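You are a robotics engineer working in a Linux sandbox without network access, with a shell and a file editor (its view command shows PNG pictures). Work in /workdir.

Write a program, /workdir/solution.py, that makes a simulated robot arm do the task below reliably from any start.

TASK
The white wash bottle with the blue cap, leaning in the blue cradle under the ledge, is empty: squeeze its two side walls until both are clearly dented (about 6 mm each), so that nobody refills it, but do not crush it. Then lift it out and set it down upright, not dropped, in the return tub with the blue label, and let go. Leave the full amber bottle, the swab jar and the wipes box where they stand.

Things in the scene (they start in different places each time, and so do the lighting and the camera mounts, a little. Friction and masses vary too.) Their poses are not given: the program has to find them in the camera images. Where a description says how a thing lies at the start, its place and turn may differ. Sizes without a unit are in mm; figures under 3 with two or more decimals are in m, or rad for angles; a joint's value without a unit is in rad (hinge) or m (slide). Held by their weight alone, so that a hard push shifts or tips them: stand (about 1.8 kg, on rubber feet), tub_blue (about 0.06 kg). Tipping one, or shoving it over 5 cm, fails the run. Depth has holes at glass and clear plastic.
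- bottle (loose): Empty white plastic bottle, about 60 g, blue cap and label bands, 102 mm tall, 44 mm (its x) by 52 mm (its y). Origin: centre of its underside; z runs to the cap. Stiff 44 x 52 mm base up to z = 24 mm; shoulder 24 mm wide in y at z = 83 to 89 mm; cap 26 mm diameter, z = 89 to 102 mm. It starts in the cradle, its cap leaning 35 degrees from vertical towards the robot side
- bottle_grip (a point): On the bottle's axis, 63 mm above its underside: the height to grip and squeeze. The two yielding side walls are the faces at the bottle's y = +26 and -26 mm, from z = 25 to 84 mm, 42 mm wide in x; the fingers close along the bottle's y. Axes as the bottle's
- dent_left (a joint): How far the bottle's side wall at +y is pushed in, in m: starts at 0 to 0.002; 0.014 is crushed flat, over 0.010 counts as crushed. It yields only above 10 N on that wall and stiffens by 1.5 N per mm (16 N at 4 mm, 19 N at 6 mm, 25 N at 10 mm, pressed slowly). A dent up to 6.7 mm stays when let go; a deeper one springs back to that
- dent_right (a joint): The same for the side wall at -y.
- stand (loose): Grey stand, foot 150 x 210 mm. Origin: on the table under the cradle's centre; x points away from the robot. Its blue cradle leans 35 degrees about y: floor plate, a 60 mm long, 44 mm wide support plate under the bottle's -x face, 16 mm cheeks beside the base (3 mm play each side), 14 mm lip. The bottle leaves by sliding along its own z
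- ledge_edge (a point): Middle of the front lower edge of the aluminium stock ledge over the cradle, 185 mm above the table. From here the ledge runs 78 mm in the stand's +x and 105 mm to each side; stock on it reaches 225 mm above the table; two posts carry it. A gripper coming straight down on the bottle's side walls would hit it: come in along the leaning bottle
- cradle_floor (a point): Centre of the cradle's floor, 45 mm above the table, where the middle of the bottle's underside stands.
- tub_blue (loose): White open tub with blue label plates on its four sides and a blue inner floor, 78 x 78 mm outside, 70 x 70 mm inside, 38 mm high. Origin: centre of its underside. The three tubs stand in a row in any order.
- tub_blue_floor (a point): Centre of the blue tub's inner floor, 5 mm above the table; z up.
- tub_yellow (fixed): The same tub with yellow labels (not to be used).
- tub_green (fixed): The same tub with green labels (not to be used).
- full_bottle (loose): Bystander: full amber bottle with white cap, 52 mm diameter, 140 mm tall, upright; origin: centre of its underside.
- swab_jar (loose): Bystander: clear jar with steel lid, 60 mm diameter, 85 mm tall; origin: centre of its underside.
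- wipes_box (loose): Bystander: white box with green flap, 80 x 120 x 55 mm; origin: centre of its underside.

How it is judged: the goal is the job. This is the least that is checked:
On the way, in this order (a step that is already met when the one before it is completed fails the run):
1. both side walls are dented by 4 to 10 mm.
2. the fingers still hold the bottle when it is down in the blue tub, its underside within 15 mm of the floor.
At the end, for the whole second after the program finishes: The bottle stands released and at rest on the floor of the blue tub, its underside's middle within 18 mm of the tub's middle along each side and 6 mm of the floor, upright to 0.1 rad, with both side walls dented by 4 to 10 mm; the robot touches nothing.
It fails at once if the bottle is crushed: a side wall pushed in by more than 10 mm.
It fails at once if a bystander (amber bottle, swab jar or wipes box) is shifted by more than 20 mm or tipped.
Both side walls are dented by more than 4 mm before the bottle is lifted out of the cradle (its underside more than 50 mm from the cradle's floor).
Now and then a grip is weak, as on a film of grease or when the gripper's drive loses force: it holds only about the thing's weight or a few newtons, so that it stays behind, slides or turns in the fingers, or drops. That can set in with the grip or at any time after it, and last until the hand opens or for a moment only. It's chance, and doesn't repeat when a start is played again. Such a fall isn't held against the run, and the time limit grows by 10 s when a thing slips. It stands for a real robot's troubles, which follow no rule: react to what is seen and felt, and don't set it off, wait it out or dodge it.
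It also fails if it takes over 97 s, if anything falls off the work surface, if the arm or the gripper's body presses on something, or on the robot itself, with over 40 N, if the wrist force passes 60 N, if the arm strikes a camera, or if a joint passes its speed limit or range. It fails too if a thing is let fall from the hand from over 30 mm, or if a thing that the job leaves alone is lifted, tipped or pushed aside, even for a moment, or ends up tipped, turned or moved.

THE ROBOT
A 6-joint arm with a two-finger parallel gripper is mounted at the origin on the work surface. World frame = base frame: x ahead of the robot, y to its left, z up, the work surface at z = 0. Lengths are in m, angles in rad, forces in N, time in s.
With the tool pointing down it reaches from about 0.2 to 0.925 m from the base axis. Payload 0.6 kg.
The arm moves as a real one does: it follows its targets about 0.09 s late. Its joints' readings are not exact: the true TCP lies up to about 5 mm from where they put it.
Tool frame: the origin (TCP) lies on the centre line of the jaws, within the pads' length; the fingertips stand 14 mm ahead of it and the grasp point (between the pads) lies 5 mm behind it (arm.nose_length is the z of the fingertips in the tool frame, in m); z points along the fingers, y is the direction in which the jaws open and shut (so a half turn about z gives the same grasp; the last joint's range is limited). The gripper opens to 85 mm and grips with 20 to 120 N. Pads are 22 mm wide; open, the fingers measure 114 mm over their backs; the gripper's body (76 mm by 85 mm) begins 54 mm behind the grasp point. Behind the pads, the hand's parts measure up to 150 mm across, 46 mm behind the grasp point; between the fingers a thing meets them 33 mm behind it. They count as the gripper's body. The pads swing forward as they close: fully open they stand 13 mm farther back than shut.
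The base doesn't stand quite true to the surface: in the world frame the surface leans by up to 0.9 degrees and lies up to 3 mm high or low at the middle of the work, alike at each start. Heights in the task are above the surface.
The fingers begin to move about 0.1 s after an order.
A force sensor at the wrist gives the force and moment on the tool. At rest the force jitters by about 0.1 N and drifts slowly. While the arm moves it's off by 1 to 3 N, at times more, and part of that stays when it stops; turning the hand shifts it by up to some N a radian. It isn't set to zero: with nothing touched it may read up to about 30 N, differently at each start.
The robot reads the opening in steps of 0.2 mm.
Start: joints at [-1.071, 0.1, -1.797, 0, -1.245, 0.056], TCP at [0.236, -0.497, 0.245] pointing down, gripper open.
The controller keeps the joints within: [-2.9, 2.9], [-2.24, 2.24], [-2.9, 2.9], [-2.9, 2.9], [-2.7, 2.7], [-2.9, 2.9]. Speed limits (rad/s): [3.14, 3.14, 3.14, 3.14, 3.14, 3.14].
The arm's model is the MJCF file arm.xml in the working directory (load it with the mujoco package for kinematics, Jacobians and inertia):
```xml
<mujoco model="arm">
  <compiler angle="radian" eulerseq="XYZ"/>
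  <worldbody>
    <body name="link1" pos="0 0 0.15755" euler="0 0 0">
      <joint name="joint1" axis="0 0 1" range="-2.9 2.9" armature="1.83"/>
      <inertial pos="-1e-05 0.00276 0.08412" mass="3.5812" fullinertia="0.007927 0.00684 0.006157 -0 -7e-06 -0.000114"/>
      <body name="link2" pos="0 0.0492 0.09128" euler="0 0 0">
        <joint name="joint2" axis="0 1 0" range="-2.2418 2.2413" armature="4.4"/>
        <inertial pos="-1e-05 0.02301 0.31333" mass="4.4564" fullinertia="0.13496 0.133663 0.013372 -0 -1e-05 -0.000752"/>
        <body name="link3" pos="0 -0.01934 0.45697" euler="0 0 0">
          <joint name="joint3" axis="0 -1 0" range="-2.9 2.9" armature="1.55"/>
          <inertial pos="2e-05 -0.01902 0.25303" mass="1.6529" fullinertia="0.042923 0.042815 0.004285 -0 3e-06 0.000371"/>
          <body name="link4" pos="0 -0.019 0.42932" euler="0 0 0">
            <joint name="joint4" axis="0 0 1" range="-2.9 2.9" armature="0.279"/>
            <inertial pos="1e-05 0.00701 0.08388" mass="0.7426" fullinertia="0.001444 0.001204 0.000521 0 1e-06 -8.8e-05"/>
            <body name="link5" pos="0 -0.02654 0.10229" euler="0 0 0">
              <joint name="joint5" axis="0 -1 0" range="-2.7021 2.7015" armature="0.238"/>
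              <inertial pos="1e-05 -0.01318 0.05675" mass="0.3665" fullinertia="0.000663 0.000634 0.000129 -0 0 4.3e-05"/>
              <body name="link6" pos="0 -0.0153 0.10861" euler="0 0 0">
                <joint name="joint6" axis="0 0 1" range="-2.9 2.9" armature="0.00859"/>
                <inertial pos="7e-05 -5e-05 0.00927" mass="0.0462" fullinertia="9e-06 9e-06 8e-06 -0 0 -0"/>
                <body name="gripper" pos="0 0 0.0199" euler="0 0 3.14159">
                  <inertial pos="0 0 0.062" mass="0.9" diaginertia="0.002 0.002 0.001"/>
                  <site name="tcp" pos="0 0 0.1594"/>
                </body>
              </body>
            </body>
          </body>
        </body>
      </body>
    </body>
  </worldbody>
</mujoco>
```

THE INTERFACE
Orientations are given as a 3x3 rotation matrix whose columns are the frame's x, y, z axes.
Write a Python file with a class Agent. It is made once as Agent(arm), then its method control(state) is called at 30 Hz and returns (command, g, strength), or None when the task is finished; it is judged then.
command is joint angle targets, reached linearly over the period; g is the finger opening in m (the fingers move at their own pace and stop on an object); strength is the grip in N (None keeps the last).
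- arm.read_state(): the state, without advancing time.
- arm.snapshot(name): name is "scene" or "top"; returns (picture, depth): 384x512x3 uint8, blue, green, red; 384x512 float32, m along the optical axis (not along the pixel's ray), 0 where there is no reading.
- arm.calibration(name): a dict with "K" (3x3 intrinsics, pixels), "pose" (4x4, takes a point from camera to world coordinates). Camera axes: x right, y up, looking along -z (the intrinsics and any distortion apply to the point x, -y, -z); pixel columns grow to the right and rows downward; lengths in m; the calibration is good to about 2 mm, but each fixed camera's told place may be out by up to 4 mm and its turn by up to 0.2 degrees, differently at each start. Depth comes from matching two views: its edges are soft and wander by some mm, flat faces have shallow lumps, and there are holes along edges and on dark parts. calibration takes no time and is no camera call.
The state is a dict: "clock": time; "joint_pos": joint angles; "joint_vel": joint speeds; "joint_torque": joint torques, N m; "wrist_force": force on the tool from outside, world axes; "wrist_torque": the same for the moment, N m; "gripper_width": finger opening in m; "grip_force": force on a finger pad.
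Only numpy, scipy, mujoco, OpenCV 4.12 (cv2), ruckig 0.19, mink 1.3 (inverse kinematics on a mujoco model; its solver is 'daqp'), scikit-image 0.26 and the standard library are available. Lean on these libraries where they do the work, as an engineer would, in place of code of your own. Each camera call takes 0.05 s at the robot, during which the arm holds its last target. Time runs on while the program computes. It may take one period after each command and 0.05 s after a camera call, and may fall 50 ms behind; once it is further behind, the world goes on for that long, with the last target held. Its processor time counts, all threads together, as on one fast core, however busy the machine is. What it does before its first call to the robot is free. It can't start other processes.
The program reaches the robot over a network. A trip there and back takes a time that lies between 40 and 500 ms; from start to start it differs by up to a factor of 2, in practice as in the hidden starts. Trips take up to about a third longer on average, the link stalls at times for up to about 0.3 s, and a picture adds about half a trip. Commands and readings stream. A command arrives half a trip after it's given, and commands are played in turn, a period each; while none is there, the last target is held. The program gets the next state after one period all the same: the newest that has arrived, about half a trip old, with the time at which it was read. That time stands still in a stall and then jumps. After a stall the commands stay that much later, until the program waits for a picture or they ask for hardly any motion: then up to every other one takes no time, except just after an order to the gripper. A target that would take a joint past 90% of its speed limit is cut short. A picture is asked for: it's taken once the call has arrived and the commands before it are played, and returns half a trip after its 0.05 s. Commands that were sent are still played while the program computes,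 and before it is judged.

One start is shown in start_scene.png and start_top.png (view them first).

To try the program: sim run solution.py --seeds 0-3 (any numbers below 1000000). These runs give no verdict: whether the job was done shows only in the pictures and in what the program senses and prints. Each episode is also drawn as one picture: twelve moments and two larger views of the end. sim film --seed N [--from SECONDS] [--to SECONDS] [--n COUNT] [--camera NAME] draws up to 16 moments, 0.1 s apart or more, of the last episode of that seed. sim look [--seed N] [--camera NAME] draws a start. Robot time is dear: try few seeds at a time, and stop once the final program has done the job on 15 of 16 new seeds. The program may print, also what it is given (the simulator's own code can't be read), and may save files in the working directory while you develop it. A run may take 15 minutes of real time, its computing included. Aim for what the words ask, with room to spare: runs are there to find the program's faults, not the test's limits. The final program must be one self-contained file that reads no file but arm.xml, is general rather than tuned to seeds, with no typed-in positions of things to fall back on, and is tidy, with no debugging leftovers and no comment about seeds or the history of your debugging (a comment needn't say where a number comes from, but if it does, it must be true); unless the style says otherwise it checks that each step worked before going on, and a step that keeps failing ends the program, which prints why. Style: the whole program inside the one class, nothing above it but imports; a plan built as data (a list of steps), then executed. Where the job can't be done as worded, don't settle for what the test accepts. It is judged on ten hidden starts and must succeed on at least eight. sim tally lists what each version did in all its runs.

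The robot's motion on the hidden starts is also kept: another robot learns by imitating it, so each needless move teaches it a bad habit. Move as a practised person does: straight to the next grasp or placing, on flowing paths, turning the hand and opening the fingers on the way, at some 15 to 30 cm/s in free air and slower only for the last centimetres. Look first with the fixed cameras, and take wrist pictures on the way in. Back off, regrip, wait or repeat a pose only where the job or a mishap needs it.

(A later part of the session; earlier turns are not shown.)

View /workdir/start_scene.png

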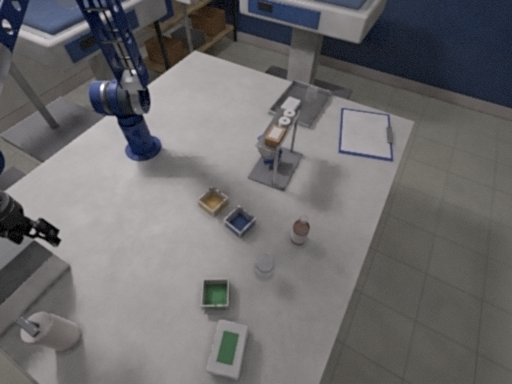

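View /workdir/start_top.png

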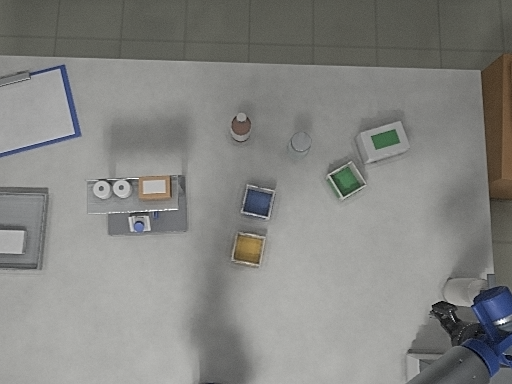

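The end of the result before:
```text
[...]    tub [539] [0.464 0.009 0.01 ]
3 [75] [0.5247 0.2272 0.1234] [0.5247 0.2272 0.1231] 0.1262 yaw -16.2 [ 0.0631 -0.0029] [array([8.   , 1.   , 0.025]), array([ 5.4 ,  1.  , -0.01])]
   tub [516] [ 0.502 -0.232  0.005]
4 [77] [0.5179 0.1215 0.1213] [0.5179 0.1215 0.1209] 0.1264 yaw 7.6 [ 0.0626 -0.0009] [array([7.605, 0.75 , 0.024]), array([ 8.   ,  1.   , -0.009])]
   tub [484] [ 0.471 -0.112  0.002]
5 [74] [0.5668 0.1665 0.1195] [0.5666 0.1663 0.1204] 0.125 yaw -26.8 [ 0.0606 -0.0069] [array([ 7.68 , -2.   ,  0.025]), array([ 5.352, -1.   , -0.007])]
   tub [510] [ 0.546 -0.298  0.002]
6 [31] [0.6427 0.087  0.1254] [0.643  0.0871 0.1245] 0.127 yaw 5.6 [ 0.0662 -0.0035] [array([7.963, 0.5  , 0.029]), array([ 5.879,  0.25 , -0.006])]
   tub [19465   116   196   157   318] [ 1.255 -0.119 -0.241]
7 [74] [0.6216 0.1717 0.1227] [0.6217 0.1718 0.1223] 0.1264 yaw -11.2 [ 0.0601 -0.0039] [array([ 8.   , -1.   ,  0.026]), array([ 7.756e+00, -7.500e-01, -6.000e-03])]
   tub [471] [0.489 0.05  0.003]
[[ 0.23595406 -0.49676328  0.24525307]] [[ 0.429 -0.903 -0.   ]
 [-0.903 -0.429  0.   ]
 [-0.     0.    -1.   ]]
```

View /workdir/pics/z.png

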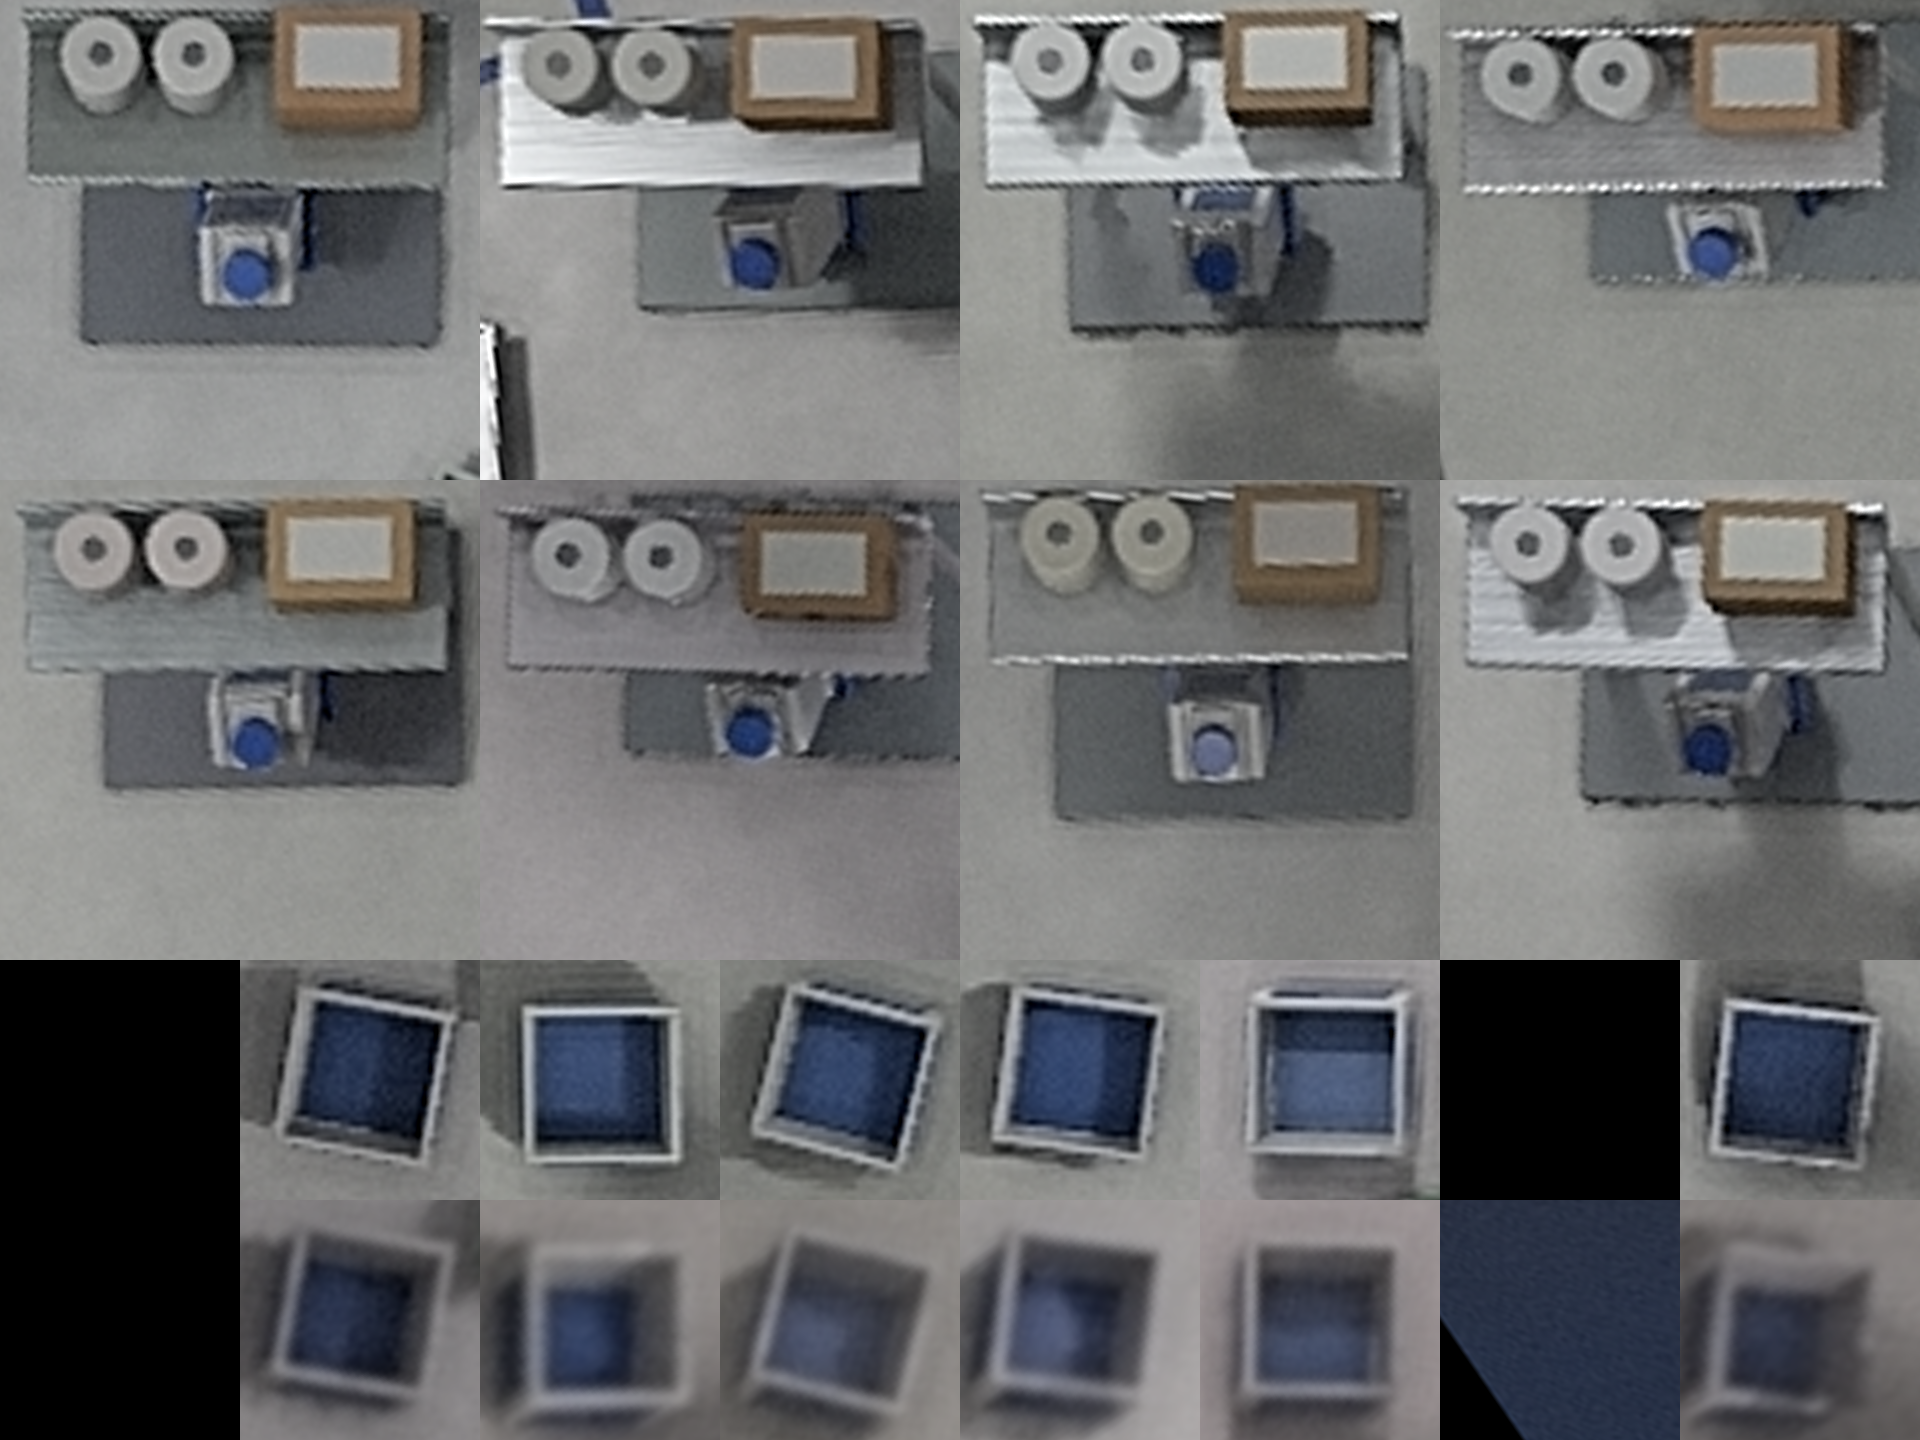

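```bash
cd /workdir; cat > proto.py <<'E'
import cv2, mink, mujoco, pickle, os, time
import numpy as np
from types import SimpleNamespace as NS
from scipy import ndimage, optimize, signal
from scipy.spatial.transform import Rotation as Rot, Slerp

class Agent:
    DT=1/30
    def __init__(self, arm):
        self.arm=arm
        self.model=mujoco.MjModel.from_xml_path('arm.xml')
        self.config=mink.Configuration(self.model)
        self.task=mink.FrameTask('tcp','site',1.0,0.3)
        self.run=None; self.log=[]; self.tag=''; self.pics=[]
    def control(self,s):
        self.state=s
        if self.run is None:
            self.q=np.array(s['joint_pos']); self.g=.085; self.run=self.main()
        try: next(self.run)
        except StopIteration:
            k=len(os.listdir('logs')); pickle.dump((self.log,self.pics,self.info),open(f'logs/{k}.pkl','wb')); print('log',k); return None
        self.log.append(dict(s,tag=self.tag,g=self.g,cmd=self.fk(self.q)[0],tcp=self.fk(s['joint_pos'])[0],R=self.fk(s['joint_pos'])[1]))
        return self.q.copy(),self.g,20.
    def fk(self,q):
        self.config.update(q); T=self.config.get_transform_frame_to_world('tcp','site').as_matrix(); return T[:3,3],T[:3,:3]
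    def ik(self,p,R,q):
        self.config.update(q); self.task.set_target(mink.SE3.from_rotation_and_translation(mink.SO3.from_matrix(R),p))
        for i in range(3): self.config.integrate_inplace(mink.solve_ik(self.config,[self.task],1.,'daqp',1e-6),1.)
        return self.config.q.copy()
    def look(self,name):
        im,dep=self.arm.snapshot(name); cal=self.arm.calibration(name); K,T=cal['K'],cal['pose']
        self.pics.append((self.tag,name,im,dep,cal,self.q.copy()))
        v,u=np.indices(dep.shape)
        P=np.stack([(u-K[0,2])/K[0,0]*dep,-(v-K[1,2])/K[1,1]*dep,-dep],-1)@T[:3,:3].T+T[:3,3]
        m=(dep>0)&(abs(P[...,2])<.025)&(P[...,0]>.2)&(P[...,0]<.75)&(abs(P[...,1])<.4);Q=P[m][::5]
        for i in range(4):
            A=np.c_[Q[:,:2],np.ones(len(Q))];c=np.linalg.lstsq(A,Q[:,2],rcond=None)[0];r=Q[:,2]-A@c;Q=Q[abs(r)<2.5*r.std()]
        H=P[...,2]-P[...,:2]@c[:2]-c[2];H[dep==0]=-1
        f=im.astype('f4')
        return NS(P=P,H=H,c=c,K=K,T=T,gray=f.mean(2),blue=(f[...,0]-f[...,2])/(f[...,0]+f[...,2]+20))
    def sample(self,v,img,xy,h):
        X=np.concatenate([xy,(xy@v.c[:2]+v.c[2]+h)[...,None]],-1);c=(X-v.T[:3,3])@v.T[:3,:3]
        return ndimage.map_coordinates(img,[v.K[1,2]+v.K[1,1]*c[...,1]/c[...,2],v.K[0,2]-v.K[0,0]*c[...,0]/c[...,2]],order=1)
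    def rot2(self,a): return np.array([[np.cos(a),np.sin(a)],[-np.sin(a),np.cos(a)]])
    def big(self,m):
        L,n=ndimage.label(m);return L==np.bincount(L.ravel())[1:].argmax()+1
    def move(self,pts,Rs,sp):
        pts=np.array(pts);Rs=Rot.from_matrix(Rs)
        dt=np.maximum(np.linalg.norm(np.diff(pts,axis=0),axis=1)/sp,(Rs[1:]*Rs[:-1].inv()).magnitude()/1.)
        t=np.r_[0,np.cumsum(dt+1e-6)];tt=np.minimum(np.arange(0,t[-1]+self.DT,self.DT),t[-1])
        X=np.c_[np.stack([np.interp(tt,t,p) for p in pts.T],1),(Rs[0].inv()*Slerp(t,Rs)(tt)).as_rotvec()]
        w=signal.windows.hann(15);X=ndimage.convolve1d(np.pad(X,((6,7),(0,0)),'edge'),w/w.sum(),axis=0,mode='nearest')
        for x in X:
            self.p,self.R=x[:3],(Rs[0]*Rot.from_rotvec(x[3:])).as_matrix();self.q=self.ik(self.p,self.R,self.q);yield
    def curve(self,a,b,c,d,R0,R1):
        s=np.linspace(0,1,30)[:,None]
        return list((1-s)**3*a+3*s*(1-s)**2*b+3*s*s*(1-s)*c+s**3*d),list(Slerp([0,1],Rot.from_matrix([R0,R1]))(s[:,0]**2*(3-2*s[:,0])).as_matrix())
    def wait(self,t):
        for i in range(int(t*30)): yield
    def main(self):
        v=self.look('top');s=self.look('scene');c=(v.c+s.c)/2
        work=np.hypot(v.P[...,0],v.P[...,1]);work=(work>.25)&(work<.9)&(abs(v.P[...,1])<.45)
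        m=self.big(ndimage.binary_opening((v.blue>.07)&(v.H>.112)&(v.H<.15)&work,np.ones((3,3))))
        o=v.T[:3,3];ray=v.P[m].mean(0)-o;cap=(o+ray*(v.c[2]+.1236+v.c[:2]@o[:2]-o[2])/(ray[2]-v.c[:2]@ray[:2]))[:2]
        Q=v.P[(v.H>.17)&(v.H<.24)&(np.linalg.norm(v.P[...,:2]-cap,axis=-1)<.2)][:,:2]
        ax=np.linalg.eigh(np.cov(Q.T))[1][:,0];ax*=np.sign(ax@(Q.mean(0)-cap));yaw=np.arctan2(ax[1],ax[0])
        g=np.stack(np.meshgrid(np.arange(.012,.042,.001),np.arange(-.095,.095,.002),indexing='ij'),-1)
        ys=yaw+np.radians(np.arange(-6,6.1,.25));yaw=ys[np.argmax([abs(np.gradient(self.sample(v,v.gray,cap+g@self.rot2(y),.187),axis=0)).mean(1).max() for y in ys])]
        m=self.big(ndimage.binary_opening((v.blue>.1)&(abs(v.H)<.04)&work,np.ones((7,7))));tc=v.P[m].mean(0)[:2]
        e=np.linspace(-.85,.85,15);sq=np.concatenate([np.c_[np.ones(15),e]@self.rot2(k*np.pi/2) for k in range(4)])
        def cost(x):
            a,b,d=[self.sample(v,v.gray,x[:2]+r*sq@self.rot2(x[2]),.038) for r in (.037,.032,.042)];return -np.minimum(a-b,a-d).mean()
        x=min((np.r_[tc+[i,j],y] for i in np.arange(-.008,.009,.002) for j in np.arange(-.008,.009,.002) for y in np.radians(np.arange(-45,45,7.5))),key=cost)
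        tub=optimize.minimize(cost,x,method='Nelder-Mead',options=dict(initial_simplex=x+np.r_[[[0,0,0]],np.diag([.002,.002,.05])])).x
        B=Rot.from_euler('ZY',[yaw,-np.radians(35)]).as_matrix();F=np.diag([1,-1,-1.])
        cap=np.r_[cap,c[:2]@cap+c[2]+.1236];base=cap-.096*B[:,2];z=B[:,2]
        self.info=dict(base=base,B=B,tub=tub,c=c);print(base,yaw,tub,v.c,s.c)
        p,R=self.fk(self.q);grip=base+.067*z;pre=grip+.075*z
        P,Rs=self.curve(p,p+(pre-p)*.3+[0,0,.02],pre+.09*z,pre,R,B@F)
        self.tag='go';yield from self.move(P+[grip+.02*z,grip],Rs+[B@F]*2,np.r_[[.28]*29,.12,.04])
        self.tag='settle';yield from self.wait(1.)
        self.tag='close';f0=self.state['wrist_force'].copy();y=B[:,1]
        for i in range(300):
            f=(self.state['wrist_force']-f0)@y
            if abs(f)>2.5: self.p=self.p+np.sign(f)*.004/30*y;self.q=self.ik(self.p,self.R,self.q)
            else: self.g-= (.04 if self.g>.068 else .01)/30
            if self.g<.036: break
            yield
        self.tag='hold';yield from self.wait(1.5)
        off=self.p-grip;print('off',off@y)
        U=Rot.from_euler('Z',tub[2]).as_matrix();fl=np.r_[tub[:2],c[:2]@tub[:2]+c[2]+.005]+off*[1,1,0]+[0,0,.067]
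        out=self.p+.075*z;hov=fl+[0,0,.08]
        P,Rs=self.curve(out,out+.08*z,hov+[0,0,.13],hov,self.R,U@F)
        self.tag='carry';yield from self.move([self.p,self.p+.02*z]+P,[self.R]*2+Rs,np.r_[.06,.15,[.25]*29])
        self.tag='hover';self.look('scene');self.look('top');yield from self.wait(.5);f0=self.state['wrist_force'].copy()
        self.tag='down';yield from self.move([hov,fl+[0,0,.012]],[self.R]*2,np.r_[.06])
        self.tag='touch'
        for i in range(90):
            if (self.state['wrist_force']-f0)[2]>5:break
            self.p=self.p-[0,0,.008/30];self.q=self.ik(self.p,self.R,self.q);yield
        print('touch',(self.fk(self.state['joint_pos'])[0]-fl)[2])
        self.tag='rest';yield from self.wait(.8)
        self.tag='open';self.g=.065;yield from self.wait(.8)
        self.tag='up';yield from self.move([self.p,self.p+[0,0,.12]],[self.R]*2,np.r_[.15])
        self.look('scene');self.look('top')
E
mkdir -p logs; cat > plot.py <<'E'
import pickle,sys,numpy as np
L,pics,info=pickle.load(open(f'logs/{sys.argv[1]}.pkl','rb'))
st=int(sys.argv[2]); tags=sys.argv[3:]
np.set_printoptions(precision=1,suppress=True,linewidth=200,floatmode='fixed',sign=' ')
for i,s in enumerate(L):
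    if i%st==0 and (not tags or s['tag'] in tags):
        print(f"{s['clock']:5.2f} {s['tag']:7s} g{s['g']*1e3:5.1f} w{s['gripper_width']*1e3:5.1f} gf{s['grip_force']:5.1f}",(s['wrist_force']-L[0]['wrist_force'])@s['R'],(s['wrist_torque']-L[0]['wrist_torque'])@s['R']*100,s['tcp']*1e3,(s['cmd']-s['tcp'])*1e3)
E
sim run proto.py --seeds 0; python plot.py 0 4; ls pics
```

```text
seed 0: ran (26.42 s, 0.14 s of it while the program computed)
  peaks (forces smoothed over 0.04 s; joint_speed as a share of its limit): {'wrist_N': 22.71, 'joint_speed': 0.37}
  printed:
    [0.57889918 0.2127377  0.0427869 ] -0.2692709322107066 [ 0.50093801 -0.22998271 -0.25134193] [-0.01116918 -0.00369226  0.00383282] [-0.00929535 -0.00033602  0.00349481]
    off 1.925929944387236e-34
    touch -2.370373862216335e-05
    log 0
seed 0 drawn, picture: /workdir/pics/film_9_0.png
1 run
 0.00 go      g 85.0 w 85.5 gf  0.0 [ 0.0  0.0  0.0] [ 0.0  0.0  0.0] [ 235.9 -496.2  244.6] [ 0.0  0.0  0.0]
 1.47 go      g 85.0 w 85.5 gf  0.0 [-0.0 -0.0 -0.1] [ 0.6 -1.0 -1.0] [ 235.9 -496.2  244.6] [ 1.0  2.7 -0.1]
 1.59 go      g 85.0 w 85.5 gf  0.0 [ 0.1 -0.0 -0.1] [ 1.1  0.7 -0.2] [ 235.9 -496.2  244.6] [ 7.1 20.3 -0.5]
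 1.71 go      g 85.0 w 85.5 gf  0.0 [ 0.0 -0.1 -0.1] [ 0.3  0.1  0.5] [ 235.9 -496.2  244.6] [18.2 52.9 -1.3]
 1.85 go      g 85.0 w 85.5 gf  0.0 [ 0.0 -0.2  0.0] [ 0.5 -0.7  0.5] [ 235.9 -496.1  244.6] [29.9 88.3 -2.1]
 1.99 go      g 85.0 w 85.0 gf  0.0 [ 0.2  0.2  0.1] [-4.3  2.3 -0.4] [ 236.1 -494.5  244.4] [ 41.1 122.2  -2.8]
 2.12 go      g 85.0 w 85.0 gf  0.0 [ 0.2  1.4 -0.1] [-6.1  5.3  0.5] [ 240.8 -480.9  243.8] [ 47.7 144.2  -3.1]
 2.27 go      g 85.0 w 85.0 gf  0.0 [-0.1 -0.9 -0.4] [-3.5 -0.2 -0.3] [ 252.6 -445.9  243.0] [ 46.9 144.8  -3.4]
 2.40 go      g 85.0 w 85.0 gf  0.0 [-0.1  0.0  0.9] [-0.9 -2.2  1.3] [ 263.6 -412.8  242.6] [ 46.9 147.4  -4.1]
 2.51 go      g 85.0 w 85.0 gf  0.0 [ 0.4  1.4  0.9] [-1.4 -1.8  1.2] [ 272.6 -385.5  242.1] [ 48.9 155.8  -4.9]
 2.66 go      g 85.0 w 85.0 gf  0.0 [-0.1 -0.1  0.1] [-3.4 -4.7  0.1] [ 285.2 -345.5  241.0] [ 47.2 151.5  -5.2]
 2.80 go      g 85.0 w 85.0 gf  0.0 [ 0.3 -0.7  1.5] [-4.0 -5.4 -1.0] [ 297.2 -307.4  239.9] [ 46.2 149.0  -5.7]
 2.92 go      g 85.0 w 85.0 gf  0.0 [ 0.4 -0.8  0.5] [-4.4 -9.2 -2.4] [ 306.8 -276.2  238.9] [ 47.6 153.4  -6.6]
 3.07 go      g 85.0 w 85.0 gf  0.0 [-0.8 -0.1 -0.3] [ -5.5 -11.6  -1.8] [ 319.1 -236.1  237.5] [ 46.4 149.0  -7.3]
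 3.20 go      g 85.0 w 85.0 gf  0.0 [ 0.0  0.9  0.3] [ -6.2 -13.5  -2.5] [ 329.9 -200.5  236.1] [ 46.8 148.9  -8.2]
 3.33 go      g 85.0 w 85.0 gf  0.0 [ 0.5  0.3  0.9] [ -6.6 -16.4  -3.1] [ 340.8 -165.0  234.5] [ 47.3 148.8  -9.4]
 3.46 go      g 85.0 w 85.0 gf  0.0 [-0.3 -0.0 -0.1] [ -7.2 -20.2  -3.3] [ 351.1 -131.6  232.9] [ 48.6 150.8 -10.9]
 3.59 go      g 85.0 w 85.0 gf  0.0 [-0.9  0.2 -0.0] [ -7.1 -21.9  -4.1] [362.1 -96.1 230.9] [ 49.4 150.5 -12.6]
 3.73 go      g 85.0 w 85.0 gf  0.0 [-0.4  0.5 -0.0] [ -8.6 -26.2  -4.5] [373.9 -58.4 228.6] [ 49.8 147.8 -14.6]
 3.87 go      g 85.0 w 85.0 gf  0.0 [-0.1 -0.5  0.7] [ -8.7 -28.8  -5.3] [385.2 -23.0 226.5] [ 51.3 147.0 -17.8]
 3.99 go      g 85.0 w 85.0 gf  0.0 [-0.9 -0.4 -0.9] [ -8.9 -29.7  -6.4] [ 396.0   10.2  223.7] [ 54.1 147.9 -21.8]
 4.13 go      g 85.0 w 85.0 gf  0.0 [ 0.6  2.4  0.9] [ -9.5 -33.4  -6.5] [ 407.8   47.4  219.1] [ 57.3 143.5 -26.4]
 4.25 go      g 85.0 w 85.0 gf  0.0 [ 0.4  1.1 -0.4] [ -7.4 -35.5  -7.2] [ 418.4   77.9  215.5] [ 64.1 140.3 -37.3]
 4.40 go      g 85.0 w 85.0 gf  0.0 [-1.5  0.3 -0.5] [ -7.4 -40.6  -8.2] [ 432.7  117.0  209.9] [ 66.4 114.3 -50.1]
 4.53 go      g 85.0 w 85.0 gf  0.0 [-0.9 -1.0  0.7] [ -6.8 -44.4  -8.1] [ 446.1  151.1  203.6] [ 64.3  80.5 -59.4]
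 4.67 go      g 85.0 w 85.0 gf  0.0 [-0.5  1.4  0.6] [ -5.8 -46.3  -8.9] [ 460.9  184.2  195.2] [ 58.4  45.0 -64.1]
 4.80 go      g 85.0 w 85.0 gf  0.0 [-1.2  0.5 -0.0] [ -0.4 -49.3  -9.9] [ 477.9  213.4  182.2] [ 49.5  13.6 -63.1]
 4.92 go      g 85.0 w 85.0 gf  0.0 [-0.3 -0.9 -0.3] [  1.0 -51.1  -9.1] [ 493.8  229.7  165.0] [ 38.9  -4.2 -53.7]
 5.07 go      g 85.0 w 85.0 gf  0.0 [-1.1  0.6  1.3] [ -1.9 -52.4  -8.8] [ 506.6  232.7  146.7] [ 29.2  -8.1 -40.1]
 5.20 go      g 85.0 w 85.0 gf  0.0 [-0.8  1.1  0.8] [ -3.6 -49.8  -9.2] [ 516.4  230.1  133.8] [ 22.4  -6.3 -31.5]
 5.33 go      g 85.0 w 85.0 gf  0.0 [-1.3  0.3  0.8] [ -4.2 -52.1 -11.1] [ 525.0  227.6  122.4] [ 16.0  -4.5 -23.5]
 5.47 go      g 85.0 w 85.0 gf  0.0 [-1.0  0.4  0.0] [ -2.3 -50.6 -10.1] [ 531.6  225.4  112.5] [ 10.2  -2.4 -14.7]
 5.60 go      g 85.0 w 85.0 gf  0.0 [-0.8  0.3 -0.3] [ -3.4 -49.9  -9.7] [ 535.3  224.5  107.5] [ 6.6 -1.6 -9.8]
 5.72 settle  g 85.0 w 85.0 gf  0.0 [-0.2  0.7  0.1] [ -4.8 -49.1  -9.2] [ 537.9  224.1  104.0] [ 3.9 -1.1 -6.3]
 5.85 settle  g 85.0 w 85.0 gf  0.0 [-0.6  0.3  0.4] [ -3.0 -50.6 -10.1] [ 540.4  223.4  100.0] [ 1.4 -0.4 -2.3]
 5.98 settle  g 85.0 w 85.0 gf  0.0 [-0.5  0.2  0.0] [ -3.2 -49.7  -8.4] [ 541.6  222.9   97.8] [ 0.2  0.0 -0.2]
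 6.13 settle  g 85.0 w 85.0 gf  0.0 [-0.9  0.2  0.0] [ -2.9 -50.0  -9.9] [ 541.9  223.0   97.7] [ 0.0 -0.0 -0.0]
 6.27 settle  g 85.0 w 85.0 gf  0.0 [-0.8  0.3  0.1] [ -4.1 -50.7  -9.3] [ 541.9  223.0   97.7] [-0.0 -0.0 -0.0]
 6.38 settle  g 85.0 w 85.0 gf  0.0 [-0.8  0.1  0.1] [ -3.8 -52.4 -10.5] [ 541.9  223.0   97.7] [-0.0 -0.0 -0.0]
 6.53 settle  g 85.0 w 85.0 gf  0.0 [-0.7  0.2  0.0] [ -3.4 -49.5 -10.7] [ 541.9  223.0   97.7] [-0.0 -0.0 -0.0]
 6.67 close   g 82.3 w 85.0 gf  0.0 [-0.8  0.2  0.1] [ -4.0 -50.7  -9.9] [ 541.9  223.0   97.7] [-0.0 -0.0 -0.0]
 6.79 close   g 77.0 w 85.0 gf  0.0 [-0.8  0.1  0.1] [ -3.7 -50.7  -9.9] [ 541.9  223.0   97.7] [-0.0 -0.0 -0.0]
 6.93 close   g 71.7 w 85.0 gf  0.0 [-0.7  0.1  0.1] [ -3.1 -50.5  -9.6] [ 541.9  223.0   97.7] [-0.0 -0.0 -0.0]
 7.07 close   g 67.3 w 85.0 gf  0.0 [-0.8  0.1  0.1] [ -5.2 -50.9  -9.2] [ 541.9  223.0   97.7] [-0.0 -0.0 -0.0]
 7.20 close   g 66.0 w 83.9 gf  0.0 [-0.8  0.0  0.2] [ -3.6 -50.6  -9.8] [ 541.9  223.0   97.7] [-0.0 -0.0 -0.0]
 7.33 close   g 64.7 w 78.5 gf  0.0 [-0.9  0.1  0.3] [ -3.8 -51.0  -9.2] [ 541.9  223.0   97.7] [-0.0 -0.0 -0.0]
 7.45 close   g 63.3 w 73.9 gf  0.0 [-0.7  0.2  0.2] [ -4.4 -50.4  -9.6] [ 541.9  223.0   97.7] [-0.0 -0.0 -0.0]
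 7.59 close   g 62.0 w 68.2 gf  0.0 [-0.7  0.1  0.3] [ -3.1 -50.1  -9.7] [ 541.9  223.0   97.7] [-0.0 -0.0 -0.0]
 7.72 close   g 60.7 w 66.4 gf  0.0 [-0.8  0.2  0.1] [ -3.8 -50.4  -9.7] [ 541.9  223.0   97.7] [-0.0 -0.0 -0.0]
 7.84 close   g 59.3 w 65.4 gf  0.0 [-0.7  0.1  0.2] [ -3.3 -50.3  -9.2] [ 541.9  223.0   97.7] [-0.0 -0.0 -0.0]
 7.98 close   g 58.0 w 64.1 gf  0.0 [-0.7  0.1  0.4] [ -3.8 -50.5 -10.8] [ 541.9  223.0   97.7] [-0.0 -0.0 -0.0]
 8.13 close   g 56.7 w 62.5 gf  0.0 [-0.7  0.1  0.4] [ -2.8 -50.8 -10.6] [ 541.9  223.0   97.7] [-0.0 -0.0 -0.0]
 8.26 close   g 55.3 w 61.1 gf  0.0 [-0.5  0.0  0.3] [ -3.4 -51.0  -9.4] [ 541.9  223.0   97.7] [-0.0 -0.0 -0.0]
 8.40 close   g 54.0 w 59.8 gf  0.0 [-0.7  0.2  0.3] [ -3.0 -51.6  -9.5] [ 541.9  223.0   97.7] [-0.0 -0.0 -0.0]
 8.53 close   g 52.7 w 58.5 gf  0.0 [-0.7  0.0  0.2] [ -3.1 -50.7 -10.4] [ 541.9  223.0   97.7] [-0.0 -0.0 -0.0]
 8.67 close   g 51.3 w 57.1 gf  0.0 [-0.7  0.2  0.2] [ -3.5 -50.5  -9.9] [ 541.9  223.0   97.7] [-0.0 -0.0 -0.0]
 8.80 close   g 50.0 w 55.7 gf  0.0 [-0.6  0.1  0.2] [ -4.2 -50.5 -10.1] [ 541.9  223.0   97.7] [-0.0 -0.0 -0.0]
 8.93 close   g 48.7 w 54.5 gf  0.0 [-0.8  0.1  0.2] [ -3.5 -50.2  -9.8] [ 541.9  223.0   97.7] [-0.0 -0.0 -0.0]
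 9.07 close   g 47.3 w 53.1 gf  0.0 [-0.7  0.2  0.3] [ -3.5 -51.6 -10.4] [ 541.9  223.0   97.7] [-0.0 -0.0 -0.0]
 9.19 close   g 46.0 w 51.9 gf  0.0 [-0.7  0.2  0.1] [ -3.3 -51.4  -9.5] [ 541.9  223.0   97.7] [-0.0 -0.0 -0.0]
 9.32 close   g 44.7 w 50.7 gf  0.1 [-0.7  0.3  0.0] [ -8.2 -50.2  -9.0] [ 541.9  223.0   97.7] [-0.0 -0.0 -0.0]
 9.45 close   g 43.3 w 49.4 gf  2.4 [-0.8  0.9 -3.4] [-25.5 -54.3  -9.7] [ 541.9  223.0   97.7] [-0.0 -0.0 -0.1]
 9.60 close   g 42.0 w 48.0 gf 12.6 [ -2.8   1.1 -12.7] [ -27.5 -104.2   -5.8] [ 541.9  223.2   98.0] [-0.0 -0.3 -0.3]
 9.73 close   g 40.7 w 46.8 gf 13.6 [ -3.5   1.7 -14.9] [ -39.1 -109.1   -4.4] [ 541.9  223.5   98.1] [-0.0 -0.6 -0.4]
 9.85 close   g 39.3 w 45.7 gf 14.3 [ -3.5   2.0 -16.7] [ -47.3 -115.5   -5.9] [ 541.8  223.7   98.2] [ 0.0 -0.7 -0.6]
 9.99 close   g 38.0 w 44.4 gf 15.2 [ -3.4   2.1 -16.4] [ -48.8 -107.7   -3.5] [ 541.8  223.9   98.4] [ 0.1 -0.9 -0.7]
10.13 close   g 36.7 w 43.1 gf 16.1 [ -3.2   2.3 -18.0] [ -51.9 -109.9   -4.8] [ 541.8  223.9   98.6] [ 0.0 -0.9 -0.9]
10.26 hold    g 35.7 w 41.7 gf 17.1 [ -3.8   2.5 -20.1] [ -56.2 -117.1   -5.4] [ 541.9  224.0   98.7] [-0.0 -1.0 -1.0]
10.38 hold    g 35.7 w 40.8 gf 17.7 [ -3.4   2.6 -19.9] [ -57.2 -112.6   -6.0] [ 541.9  224.0   98.8] [-0.1 -1.0 -1.1]
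10.53 hold    g 35.7 w 40.8 gf 17.7 [ -3.6   2.6 -19.8] [ -56.8 -116.9   -5.7] [ 541.9  224.0   98.8] [-0.1 -1.1 -1.1]
10.68 hold    g 35.7 w 40.8 gf 17.7 [ -3.6   2.5 -19.8] [ -55.9 -116.9   -4.7] [ 541.9  224.0   98.8] [-0.1 -1.1 -1.1]
10.80 hold    g 35.7 w 40.8 gf 17.7 [ -3.6   2.6 -19.7] [ -56.6 -116.3   -5.9] [ 541.9  224.0   98.8] [-0.1 -1.0 -1.1]
10.93 hold    g 35.7 w 40.8 gf 17.7 [ -3.5   2.6 -19.7] [ -56.4 -115.6   -6.3] [ 541.9  224.0   98.8] [-0.1 -1.1 -1.1]
11.07 hold    g 35.7 w 40.8 gf 17.7 [ -3.6   2.5 -19.8] [ -54.5 -116.4   -5.0] [ 541.9  224.0   98.8] [-0.1 -1.1 -1.1]
11.18 hold    g 35.7 w 40.8 gf 17.7 [ -3.7   2.7 -19.8] [ -55.6 -117.3   -7.1] [ 541.9  224.0   98.8] [-0.1 -1.1 -1.1]
11.32 hold    g 35.7 w 40.8 gf 17.7 [ -3.7   2.6 -19.8] [ -55.9 -116.3   -5.9] [ 541.9  224.0   98.8] [-0.1 -1.0 -1.1]
11.46 hold    g 35.7 w 40.8 gf 17.7 [ -3.4   2.6 -19.8] [ -56.7 -117.3   -6.5] [ 541.9  224.0   98.8] [-0.1 -1.1 -1.1]
11.60 hold    g 35.7 w 40.8 gf 17.7 [ -3.6   2.6 -19.8] [ -55.8 -117.1   -6.4] [ 541.9  224.0   98.8] [-0.1 -1.0 -1.1]
11.72 carry   g 35.7 w 40.8 gf 17.7 [ -3.7   2.6 -19.8] [ -57.1 -115.8   -5.9] [ 541.9  224.0   98.8] [-0.1 -1.1 -1.1]
11.87 carry   g 35.7 w 40.8 gf 17.7 [ -3.6   2.7 -19.9] [ -57.1 -115.6   -5.7] [ 541.9  224.0   98.8] [-0.4 -1.0 -0.6]
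11.97 carry   g 35.7 w 40.8 gf 17.7 [ -3.6   2.5 -19.8] [ -57.1 -117.1   -5.6] [ 541.9  224.0   98.8] [-2.6 -0.3  2.6]
12.13 carry   g 35.7 w 40.8 gf 17.7 [ -3.7   2.6 -19.8] [ -57.0 -116.4   -6.4] [ 541.9  224.0   98.8] [-6.8  0.8  8.8]
12.27 carry   g 35.7 w 40.8 gf 17.7 [ -3.6   2.8 -19.8] [ -56.2 -117.3   -5.6] [ 541.9  224.0   98.8] [-12.8   2.5  17.8]
12.40 carry   g 35.7 w 39.7 gf 18.8 [ -3.3   1.9 -10.9] [ -44.3 -102.8   -7.2] [ 541.8  224.0   99.0] [-22.1   5.1  31.5]
12.53 carry   g 35.7 w 37.3 gf 20.1 [-0.4 -0.3  1.0] [ -3.8 -38.7  -7.0] [ 540.5  223.6  100.4] [-32.0   8.2  46.8]
12.67 carry   g 35.7 w 37.1 gf 20.1 [-0.9  0.7  0.8] [ -3.8 -44.5  -7.8] [ 536.3  224.0  106.4] [-39.6   4.2  60.0]
12.80 carry   g 35.7 w 37.1 gf 20.1 [-0.3  0.1  0.9] [ -4.7 -31.9  -8.7] [ 530.3  225.7  115.3] [-42.9 -16.4  70.1]
12.92 carry   g 35.7 w 37.1 gf 20.1 [ 0.2  0.7  1.6] [ -4.8 -26.7  -7.0] [ 522.5  228.0  126.8] [-39.4 -48.1  72.0]
13.04 carry   g 35.7 w 37.1 gf 20.1 [ 0.6  0.4  0.7] [ -3.6 -35.9  -8.8] [ 512.2  231.0  142.2] [-30.8 -82.9  66.1]
13.20 carry   g 35.7 w 37.1 gf 20.1 [-1.4 -0.4 -0.1] [  0.3 -60.6  -9.8] [ 497.8  229.5  163.7] [ -16.7 -113.9   51.6]
13.33 carry   g 35.7 w 37.1 gf 20.1 [-1.1 -0.5  0.3] [  1.5 -57.0  -8.4] [ 487.6  214.0  183.1] [  -6.1 -131.4   37.7]
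13.45 carry   g 35.7 w 37.1 gf 20.1 [-0.6 -1.0 -1.3] [ -3.2 -51.6  -7.9] [ 482.9  190.0  196.5] [  -0.5 -140.3   28.3]
13.59 carry   g 35.7 w 37.1 gf 20.1 [-1.3  0.2  1.4] [ -4.1 -48.4  -7.4] [ 480.3  156.0  206.9] [   3.4 -139.5   20.6]
13.73 carry   g 35.7 w 37.1 gf 20.1 [-1.6  0.2 -0.2] [ -6.5 -43.5  -6.0] [ 479.5  121.1  214.3] [   5.9 -138.0   14.6]
13.85 carry   g 35.7 w 37.0 gf 20.1 [-1.8  0.6  0.0] [ -5.6 -42.6  -6.2] [ 479.1   92.5  218.5] [   8.2 -142.5   10.4]
14.00 carry   g 35.7 w 37.0 gf 20.1 [-1.1 -0.2 -0.9] [ -4.8 -35.4  -5.7] [ 480.8   55.4  224.3] [   8.5 -138.7    3.0]
14.12 carry   g 35.7 w 37.0 gf 20.1 [-0.5  0.1  0.0] [ -4.3 -32.0  -4.9] [ 482.1   26.5  227.5] [   9.6 -142.8   -3.9]
14.27 carry   g 35.7 w 37.0 gf 20.1 [-0.8  1.5  1.0] [ -5.2 -26.7  -3.2] [484.0 -10.8 229.5] [  10.2 -138.0  -12.4]
14.40 carry   g 35.7 w 37.0 gf 20.1 [-0.0  1.3  1.0] [ -7.1 -20.9  -1.0] [486.0 -44.0 229.7] [  10.6 -136.1  -23.2]
14.53 carry   g 35.7 w 37.0 gf 20.1 [-0.5 -0.4  0.2] [ -5.4 -19.9  -0.4] [488.2 -77.1 228.4] [  10.7 -130.2  -39.2]
14.66 carry   g 35.7 w 37.0 gf 20.1 [-1.5  0.7  0.4] [ -5.0 -13.0   0.0] [ 490.5 -108.0  225.4] [   9.9 -116.4  -58.8]
14.79 carry   g 35.7 w 37.0 gf 20.1 [-0.6  0.5 -0.3] [-6.0 -9.6  1.3] [ 493.2 -140.6  219.6] [  7.8 -89.0 -66.7]
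14.93 carry   g 35.7 w 37.0 gf 20.1 [-0.8  0.8  0.5] [-4.9 -5.1  1.2] [ 496.1 -174.1  209.4] [  4.8 -55.9 -58.4]
16.40 hover   g 35.7 w 37.0 gf 20.1 [-1.0  0.3  0.6] [-4.3  1.1  3.1] [ 500.8 -230.0  150.9] [ 0.1  0.0  0.1]
16.57 hover   g 35.7 w 37.0 gf 20.1 [-0.8  0.1  0.7] [-5.2  1.3  3.1] [ 500.9 -230.0  151.0] [ 0.0  0.0  0.0]
16.70 hover   g 35.7 w 37.0 gf 20.1 [-0.8  0.1  0.7] [-3.7  0.8  4.1] [ 500.9 -230.0  151.0] [ 0.0  0.0  0.0]
16.84 hover   g 35.7 w 37.0 gf 20.1 [-0.7  0.1  0.7] [-4.1  1.2  2.7] [ 500.9 -230.0  151.0] [ 0.0  0.0  0.0]
16.98 down    g 35.7 w 37.0 gf 20.1 [-0.7  0.0  0.6] [-5.5  2.0  3.6] [ 500.9 -230.0  151.0] [ 0.0  0.0 -0.3]
17.10 down    g 35.7 w 37.0 gf 20.1 [-0.8 -0.0  0.6] [-3.8  1.7  3.2] [ 500.9 -230.0  151.0] [ 0.0  0.0 -3.2]
17.25 down    g 35.7 w 37.0 gf 20.1 [-1.0  0.1  0.7] [-5.0  1.7  3.5] [ 500.9 -230.0  151.0] [  0.0   0.0 -10.0]
17.39 down    g 35.7 w 37.0 gf 20.1 [-0.7  0.2  0.6] [-4.5  0.9  3.2] [ 500.9 -230.0  151.0] [  0.0   0.0 -18.0]
17.52 down    g 35.7 w 37.0 gf 20.1 [-1.0  0.0  0.9] [-5.1  1.0  2.7] [ 501.0 -230.1  150.9] [ -0.1   0.1 -25.9]
17.66 down    g 35.7 w 37.0 gf 20.1 [-1.1 -0.0  0.3] [-6.0  1.4  3.1] [ 501.8 -230.4  149.1] [ -0.8   0.4 -32.1]
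17.79 down    g 35.7 w 37.0 gf 20.1 [-0.7  0.5  0.2] [-3.7  2.2  4.4] [ 501.5 -230.2  142.4] [ -0.5   0.3 -33.4]
17.89 down    g 35.7 w 37.0 gf 20.1 [-0.5 -0.7  0.7] [-3.6  1.6  4.0] [ 501.0 -230.1  136.0] [ -0.1   0.1 -35.0]
18.06 down    g 35.7 w 37.0 gf 20.1 [-1.0  0.2  0.6] [-4.2  1.9  3.3] [ 500.9 -230.0  125.8] [  0.0   0.0 -32.8]
18.18 down    g 35.7 w 37.0 gf 20.1 [-1.0  1.0  1.2] [-6.1  2.0  3.1] [ 500.9 -230.0  118.4] [  0.0   0.0 -32.2]
18.32 down    g 35.7 w 37.0 gf 20.1 [-0.4  0.3  0.0] [-5.6  3.8  2.6] [ 500.9 -230.0  109.9] [  0.0   0.0 -26.7]
18.46 down    g 35.7 w 37.0 gf 20.1 [-0.8  0.4  0.5] [-5.1  2.7  2.6] [ 500.9 -230.0  101.9] [ -0.0   0.0 -18.9]
18.59 touch   g 35.7 w 37.0 gf 20.1 [-1.3  0.1  0.3] [-5.3  2.5  3.7] [ 500.9 -230.0   94.0] [  0.0   0.0 -11.8]
18.72 touch   g 35.7 w 37.0 gf 20.1 [-0.8  0.3  0.8] [-5.8  1.4  2.7] [ 500.8 -230.0   87.2] [ 0.1 -0.0 -6.0]
18.86 touch   g 35.7 w 37.0 gf 20.1 [-0.7 -0.0  0.8] [-5.0  2.5  3.4] [ 500.7 -229.9   83.2] [ 0.2 -0.0 -3.1]
18.96 touch   g 35.7 w 37.0 gf 20.1 [-0.3  0.4  0.5] [-5.9  3.7  3.1] [ 500.9 -230.0   82.9] [ 0.1  0.0 -3.9]
19.12 touch   g 35.7 w 37.0 gf 20.1 [-0.5  0.4  0.3] [-4.5  3.0  2.5] [ 501.1 -230.1   82.7] [-0.2  0.1 -4.8]
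19.26 touch   g 35.7 w 37.0 gf 20.1 [-1.0  0.2  0.7] [-4.5  2.3  3.6] [ 501.1 -230.1   81.5] [-0.1  0.1 -4.6]
19.38 touch   g 35.7 w 37.0 gf 20.1 [-0.9  0.4  0.9] [-5.4  1.7  2.1] [ 501.0 -230.0   80.3] [-0.0  0.1 -4.5]
19.52 touch   g 35.7 w 37.0 gf 20.1 [-0.5  0.4  0.6] [-4.1  2.8  2.3] [ 500.9 -230.0   79.2] [ 0.0  0.0 -4.4]
19.66 touch   g 35.7 w 37.0 gf 20.1 [-0.9 -0.2  0.4] [-3.6  3.1  3.0] [ 500.9 -230.0   78.1] [ 0.0  0.0 -4.4]
19.79 touch   g 35.7 w 37.0 gf 20.1 [-0.9  0.2  0.5] [-3.9  1.9  4.0] [ 500.9 -230.0   77.0] [ 0.0  0.0 -4.4]
19.93 touch   g 35.7 w 37.0 gf 20.1 [-0.7  0.3  0.4] [-3.9  3.2  3.4] [ 500.9 -230.0   76.0] [ 0.0  0.0 -4.5]
20.06 touch   g 35.7 w 37.0 gf 20.1 [-0.6  0.1  0.7] [-3.6  2.9  3.0] [ 500.9 -230.0   74.9] [ 0.0  0.0 -4.5]
20.19 touch   g 35.7 w 37.0 gf 20.1 [-0.7  0.2  0.4] [-4.5  1.6  3.5] [ 500.9 -230.0   73.9] [ 0.0  0.0 -4.5]
20.32 touch   g 35.7 w 37.0 gf 20.1 [-0.6  0.2  0.7] [-5.1  2.8  3.7] [ 500.9 -230.0   72.8] [ 0.0  0.0 -4.5]
20.44 touch   g 35.7 w 37.0 gf 20.1 [-0.5  0.1  0.5] [-4.2  2.8  3.0] [ 500.9 -230.0   71.9] [ 0.0  0.0 -4.6]
20.59 rest    g 35.7 w 37.0 gf 20.1 [-1.3 -0.4 -5.6] [ 10.0 -19.3   3.7] [ 501.0 -230.1   71.0] [-0.1  0.1 -4.5]
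20.72 rest    g 35.7 w 37.0 gf 20.0 [ -3.5  -0.9 -11.0] [ 20.4 -57.8   3.2] [ 501.1 -230.1   70.9] [-0.1  0.1 -4.5]
20.86 rest    g 35.7 w 37.0 gf 20.1 [ -4.1  -0.6 -15.5] [ 22.0 -74.7   3.9] [ 501.6 -230.4   70.9] [-0.7  0.5 -4.4]
20.99 rest    g 35.7 w 37.0 gf 20.2 [ -5.3  -0.7 -19.8] [ 26.5 -96.9   4.0] [ 502.2 -230.7   70.9] [-1.2  0.7 -4.4]
21.12 rest    g 35.7 w 37.0 gf 20.1 [ -5.8  -1.0 -22.2] [  30.1 -107.4    3.4] [ 502.7 -231.0   70.8] [-1.7  1.0 -4.4]
21.24 rest    g 35.7 w 37.0 gf 20.1 [ -5.8  -0.8 -22.1] [  28.4 -109.3    3.3] [ 502.8 -231.0   70.8] [-1.8  1.0 -4.4]
21.39 open    g 65.0 w 37.0 gf 20.1 [ -5.8  -0.8 -22.2] [  28.1 -109.2    3.5] [ 502.8 -231.0   70.8] [-1.8  1.0 -4.4]
21.52 open    g 65.0 w 37.0 gf 20.1 [ -5.8  -0.9 -22.1] [  29.3 -110.1    3.4] [ 502.8 -231.0   70.9] [-1.8  1.0 -4.4]
21.66 open    g 65.0 w 37.0 gf 20.1 [ -5.8  -0.8 -22.1] [  28.3 -108.6    4.3] [ 502.8 -231.0   70.8] [-1.8  1.0 -4.4]
21.79 open    g 65.0 w 37.0 gf 20.1 [ -5.8  -0.9 -22.1] [  29.1 -108.3    2.9] [ 502.8 -231.0   70.9] [-1.8  1.0 -4.4]
21.93 open    g 65.0 w 37.0 gf 20.1 [ -5.9  -0.9 -22.1] [  28.6 -109.3    2.4] [ 502.8 -231.0   70.9] [-1.8  1.0 -4.4]
22.06 open    g 65.0 w 53.7 gf  0.0 [-0.9  0.3  0.1] [-4.6  0.7  2.7] [ 501.5 -230.5   67.2] [-0.6  0.5 -0.8]
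22.19 up      g 65.0 w 65.0 gf  0.0 [-0.6  0.1  0.2] [-4.6  2.0  2.9] [ 500.7 -230.2   66.1] [ 0.2  0.2  0.4]
22.32 up      g 65.0 w 65.0 gf  0.0 [-0.7  0.1  0.0] [-4.6  1.8  2.2] [ 500.7 -230.0   66.0] [ 0.3  0.0  2.0]
22.46 up      g 65.0 w 65.0 gf  0.0 [-0.7  0.0  0.1] [-5.3  2.5  2.4] [ 500.6 -230.0   66.0] [ 0.3 -0.0 12.0]
22.59 up      g 65.0 w 65.0 gf  0.0 [-0.7  0.2 -0.1] [-5.2  2.1  3.3] [ 500.6 -229.9   66.0] [ 0.3 -0.0 30.5]
22.72 up      g 65.0 w 65.0 gf  0.0 [-0.7  0.2  0.0] [-4.7  2.6  3.6] [ 500.6 -229.9   66.0] [ 0.3 -0.1 50.5]
22.84 up      g 65.0 w 65.0 gf  0.0 [-0.5 -0.1  0.5] [-3.8  2.3  2.3] [ 500.2 -229.7   66.1] [ 0.8 -0.2 70.4]
22.98 up      g 65.0 w 65.0 gf  0.0 [-1.8  0.5  1.2] [-5.1  1.8  1.9] [ 499.3 -229.4   72.6] [ 1.7 -0.6 83.9]
23.11 up      g 65.0 w 65.0 gf  0.0 [-1.6  0.0  0.1] [-5.2  0.9  3.2] [ 500.2 -229.7   90.6] [ 0.7 -0.2 84.3]
23.26 up      g 65.0 w 65.0 gf  0.0 [-1.2  0.3 -0.5] [-4.6  1.9  3.0] [ 501.1 -230.1  114.6] [-0.2  0.1 70.4]
23.38 up      g 65.0 w 65.0 gf  0.0 [-0.6  0.0 -0.1] [-6.0  2.1  2.5] [ 501.1 -230.1  132.1] [-0.2  0.1 54.4]
all_scene.png
all_top.png
film_9_0.png
h.png
z.png
```

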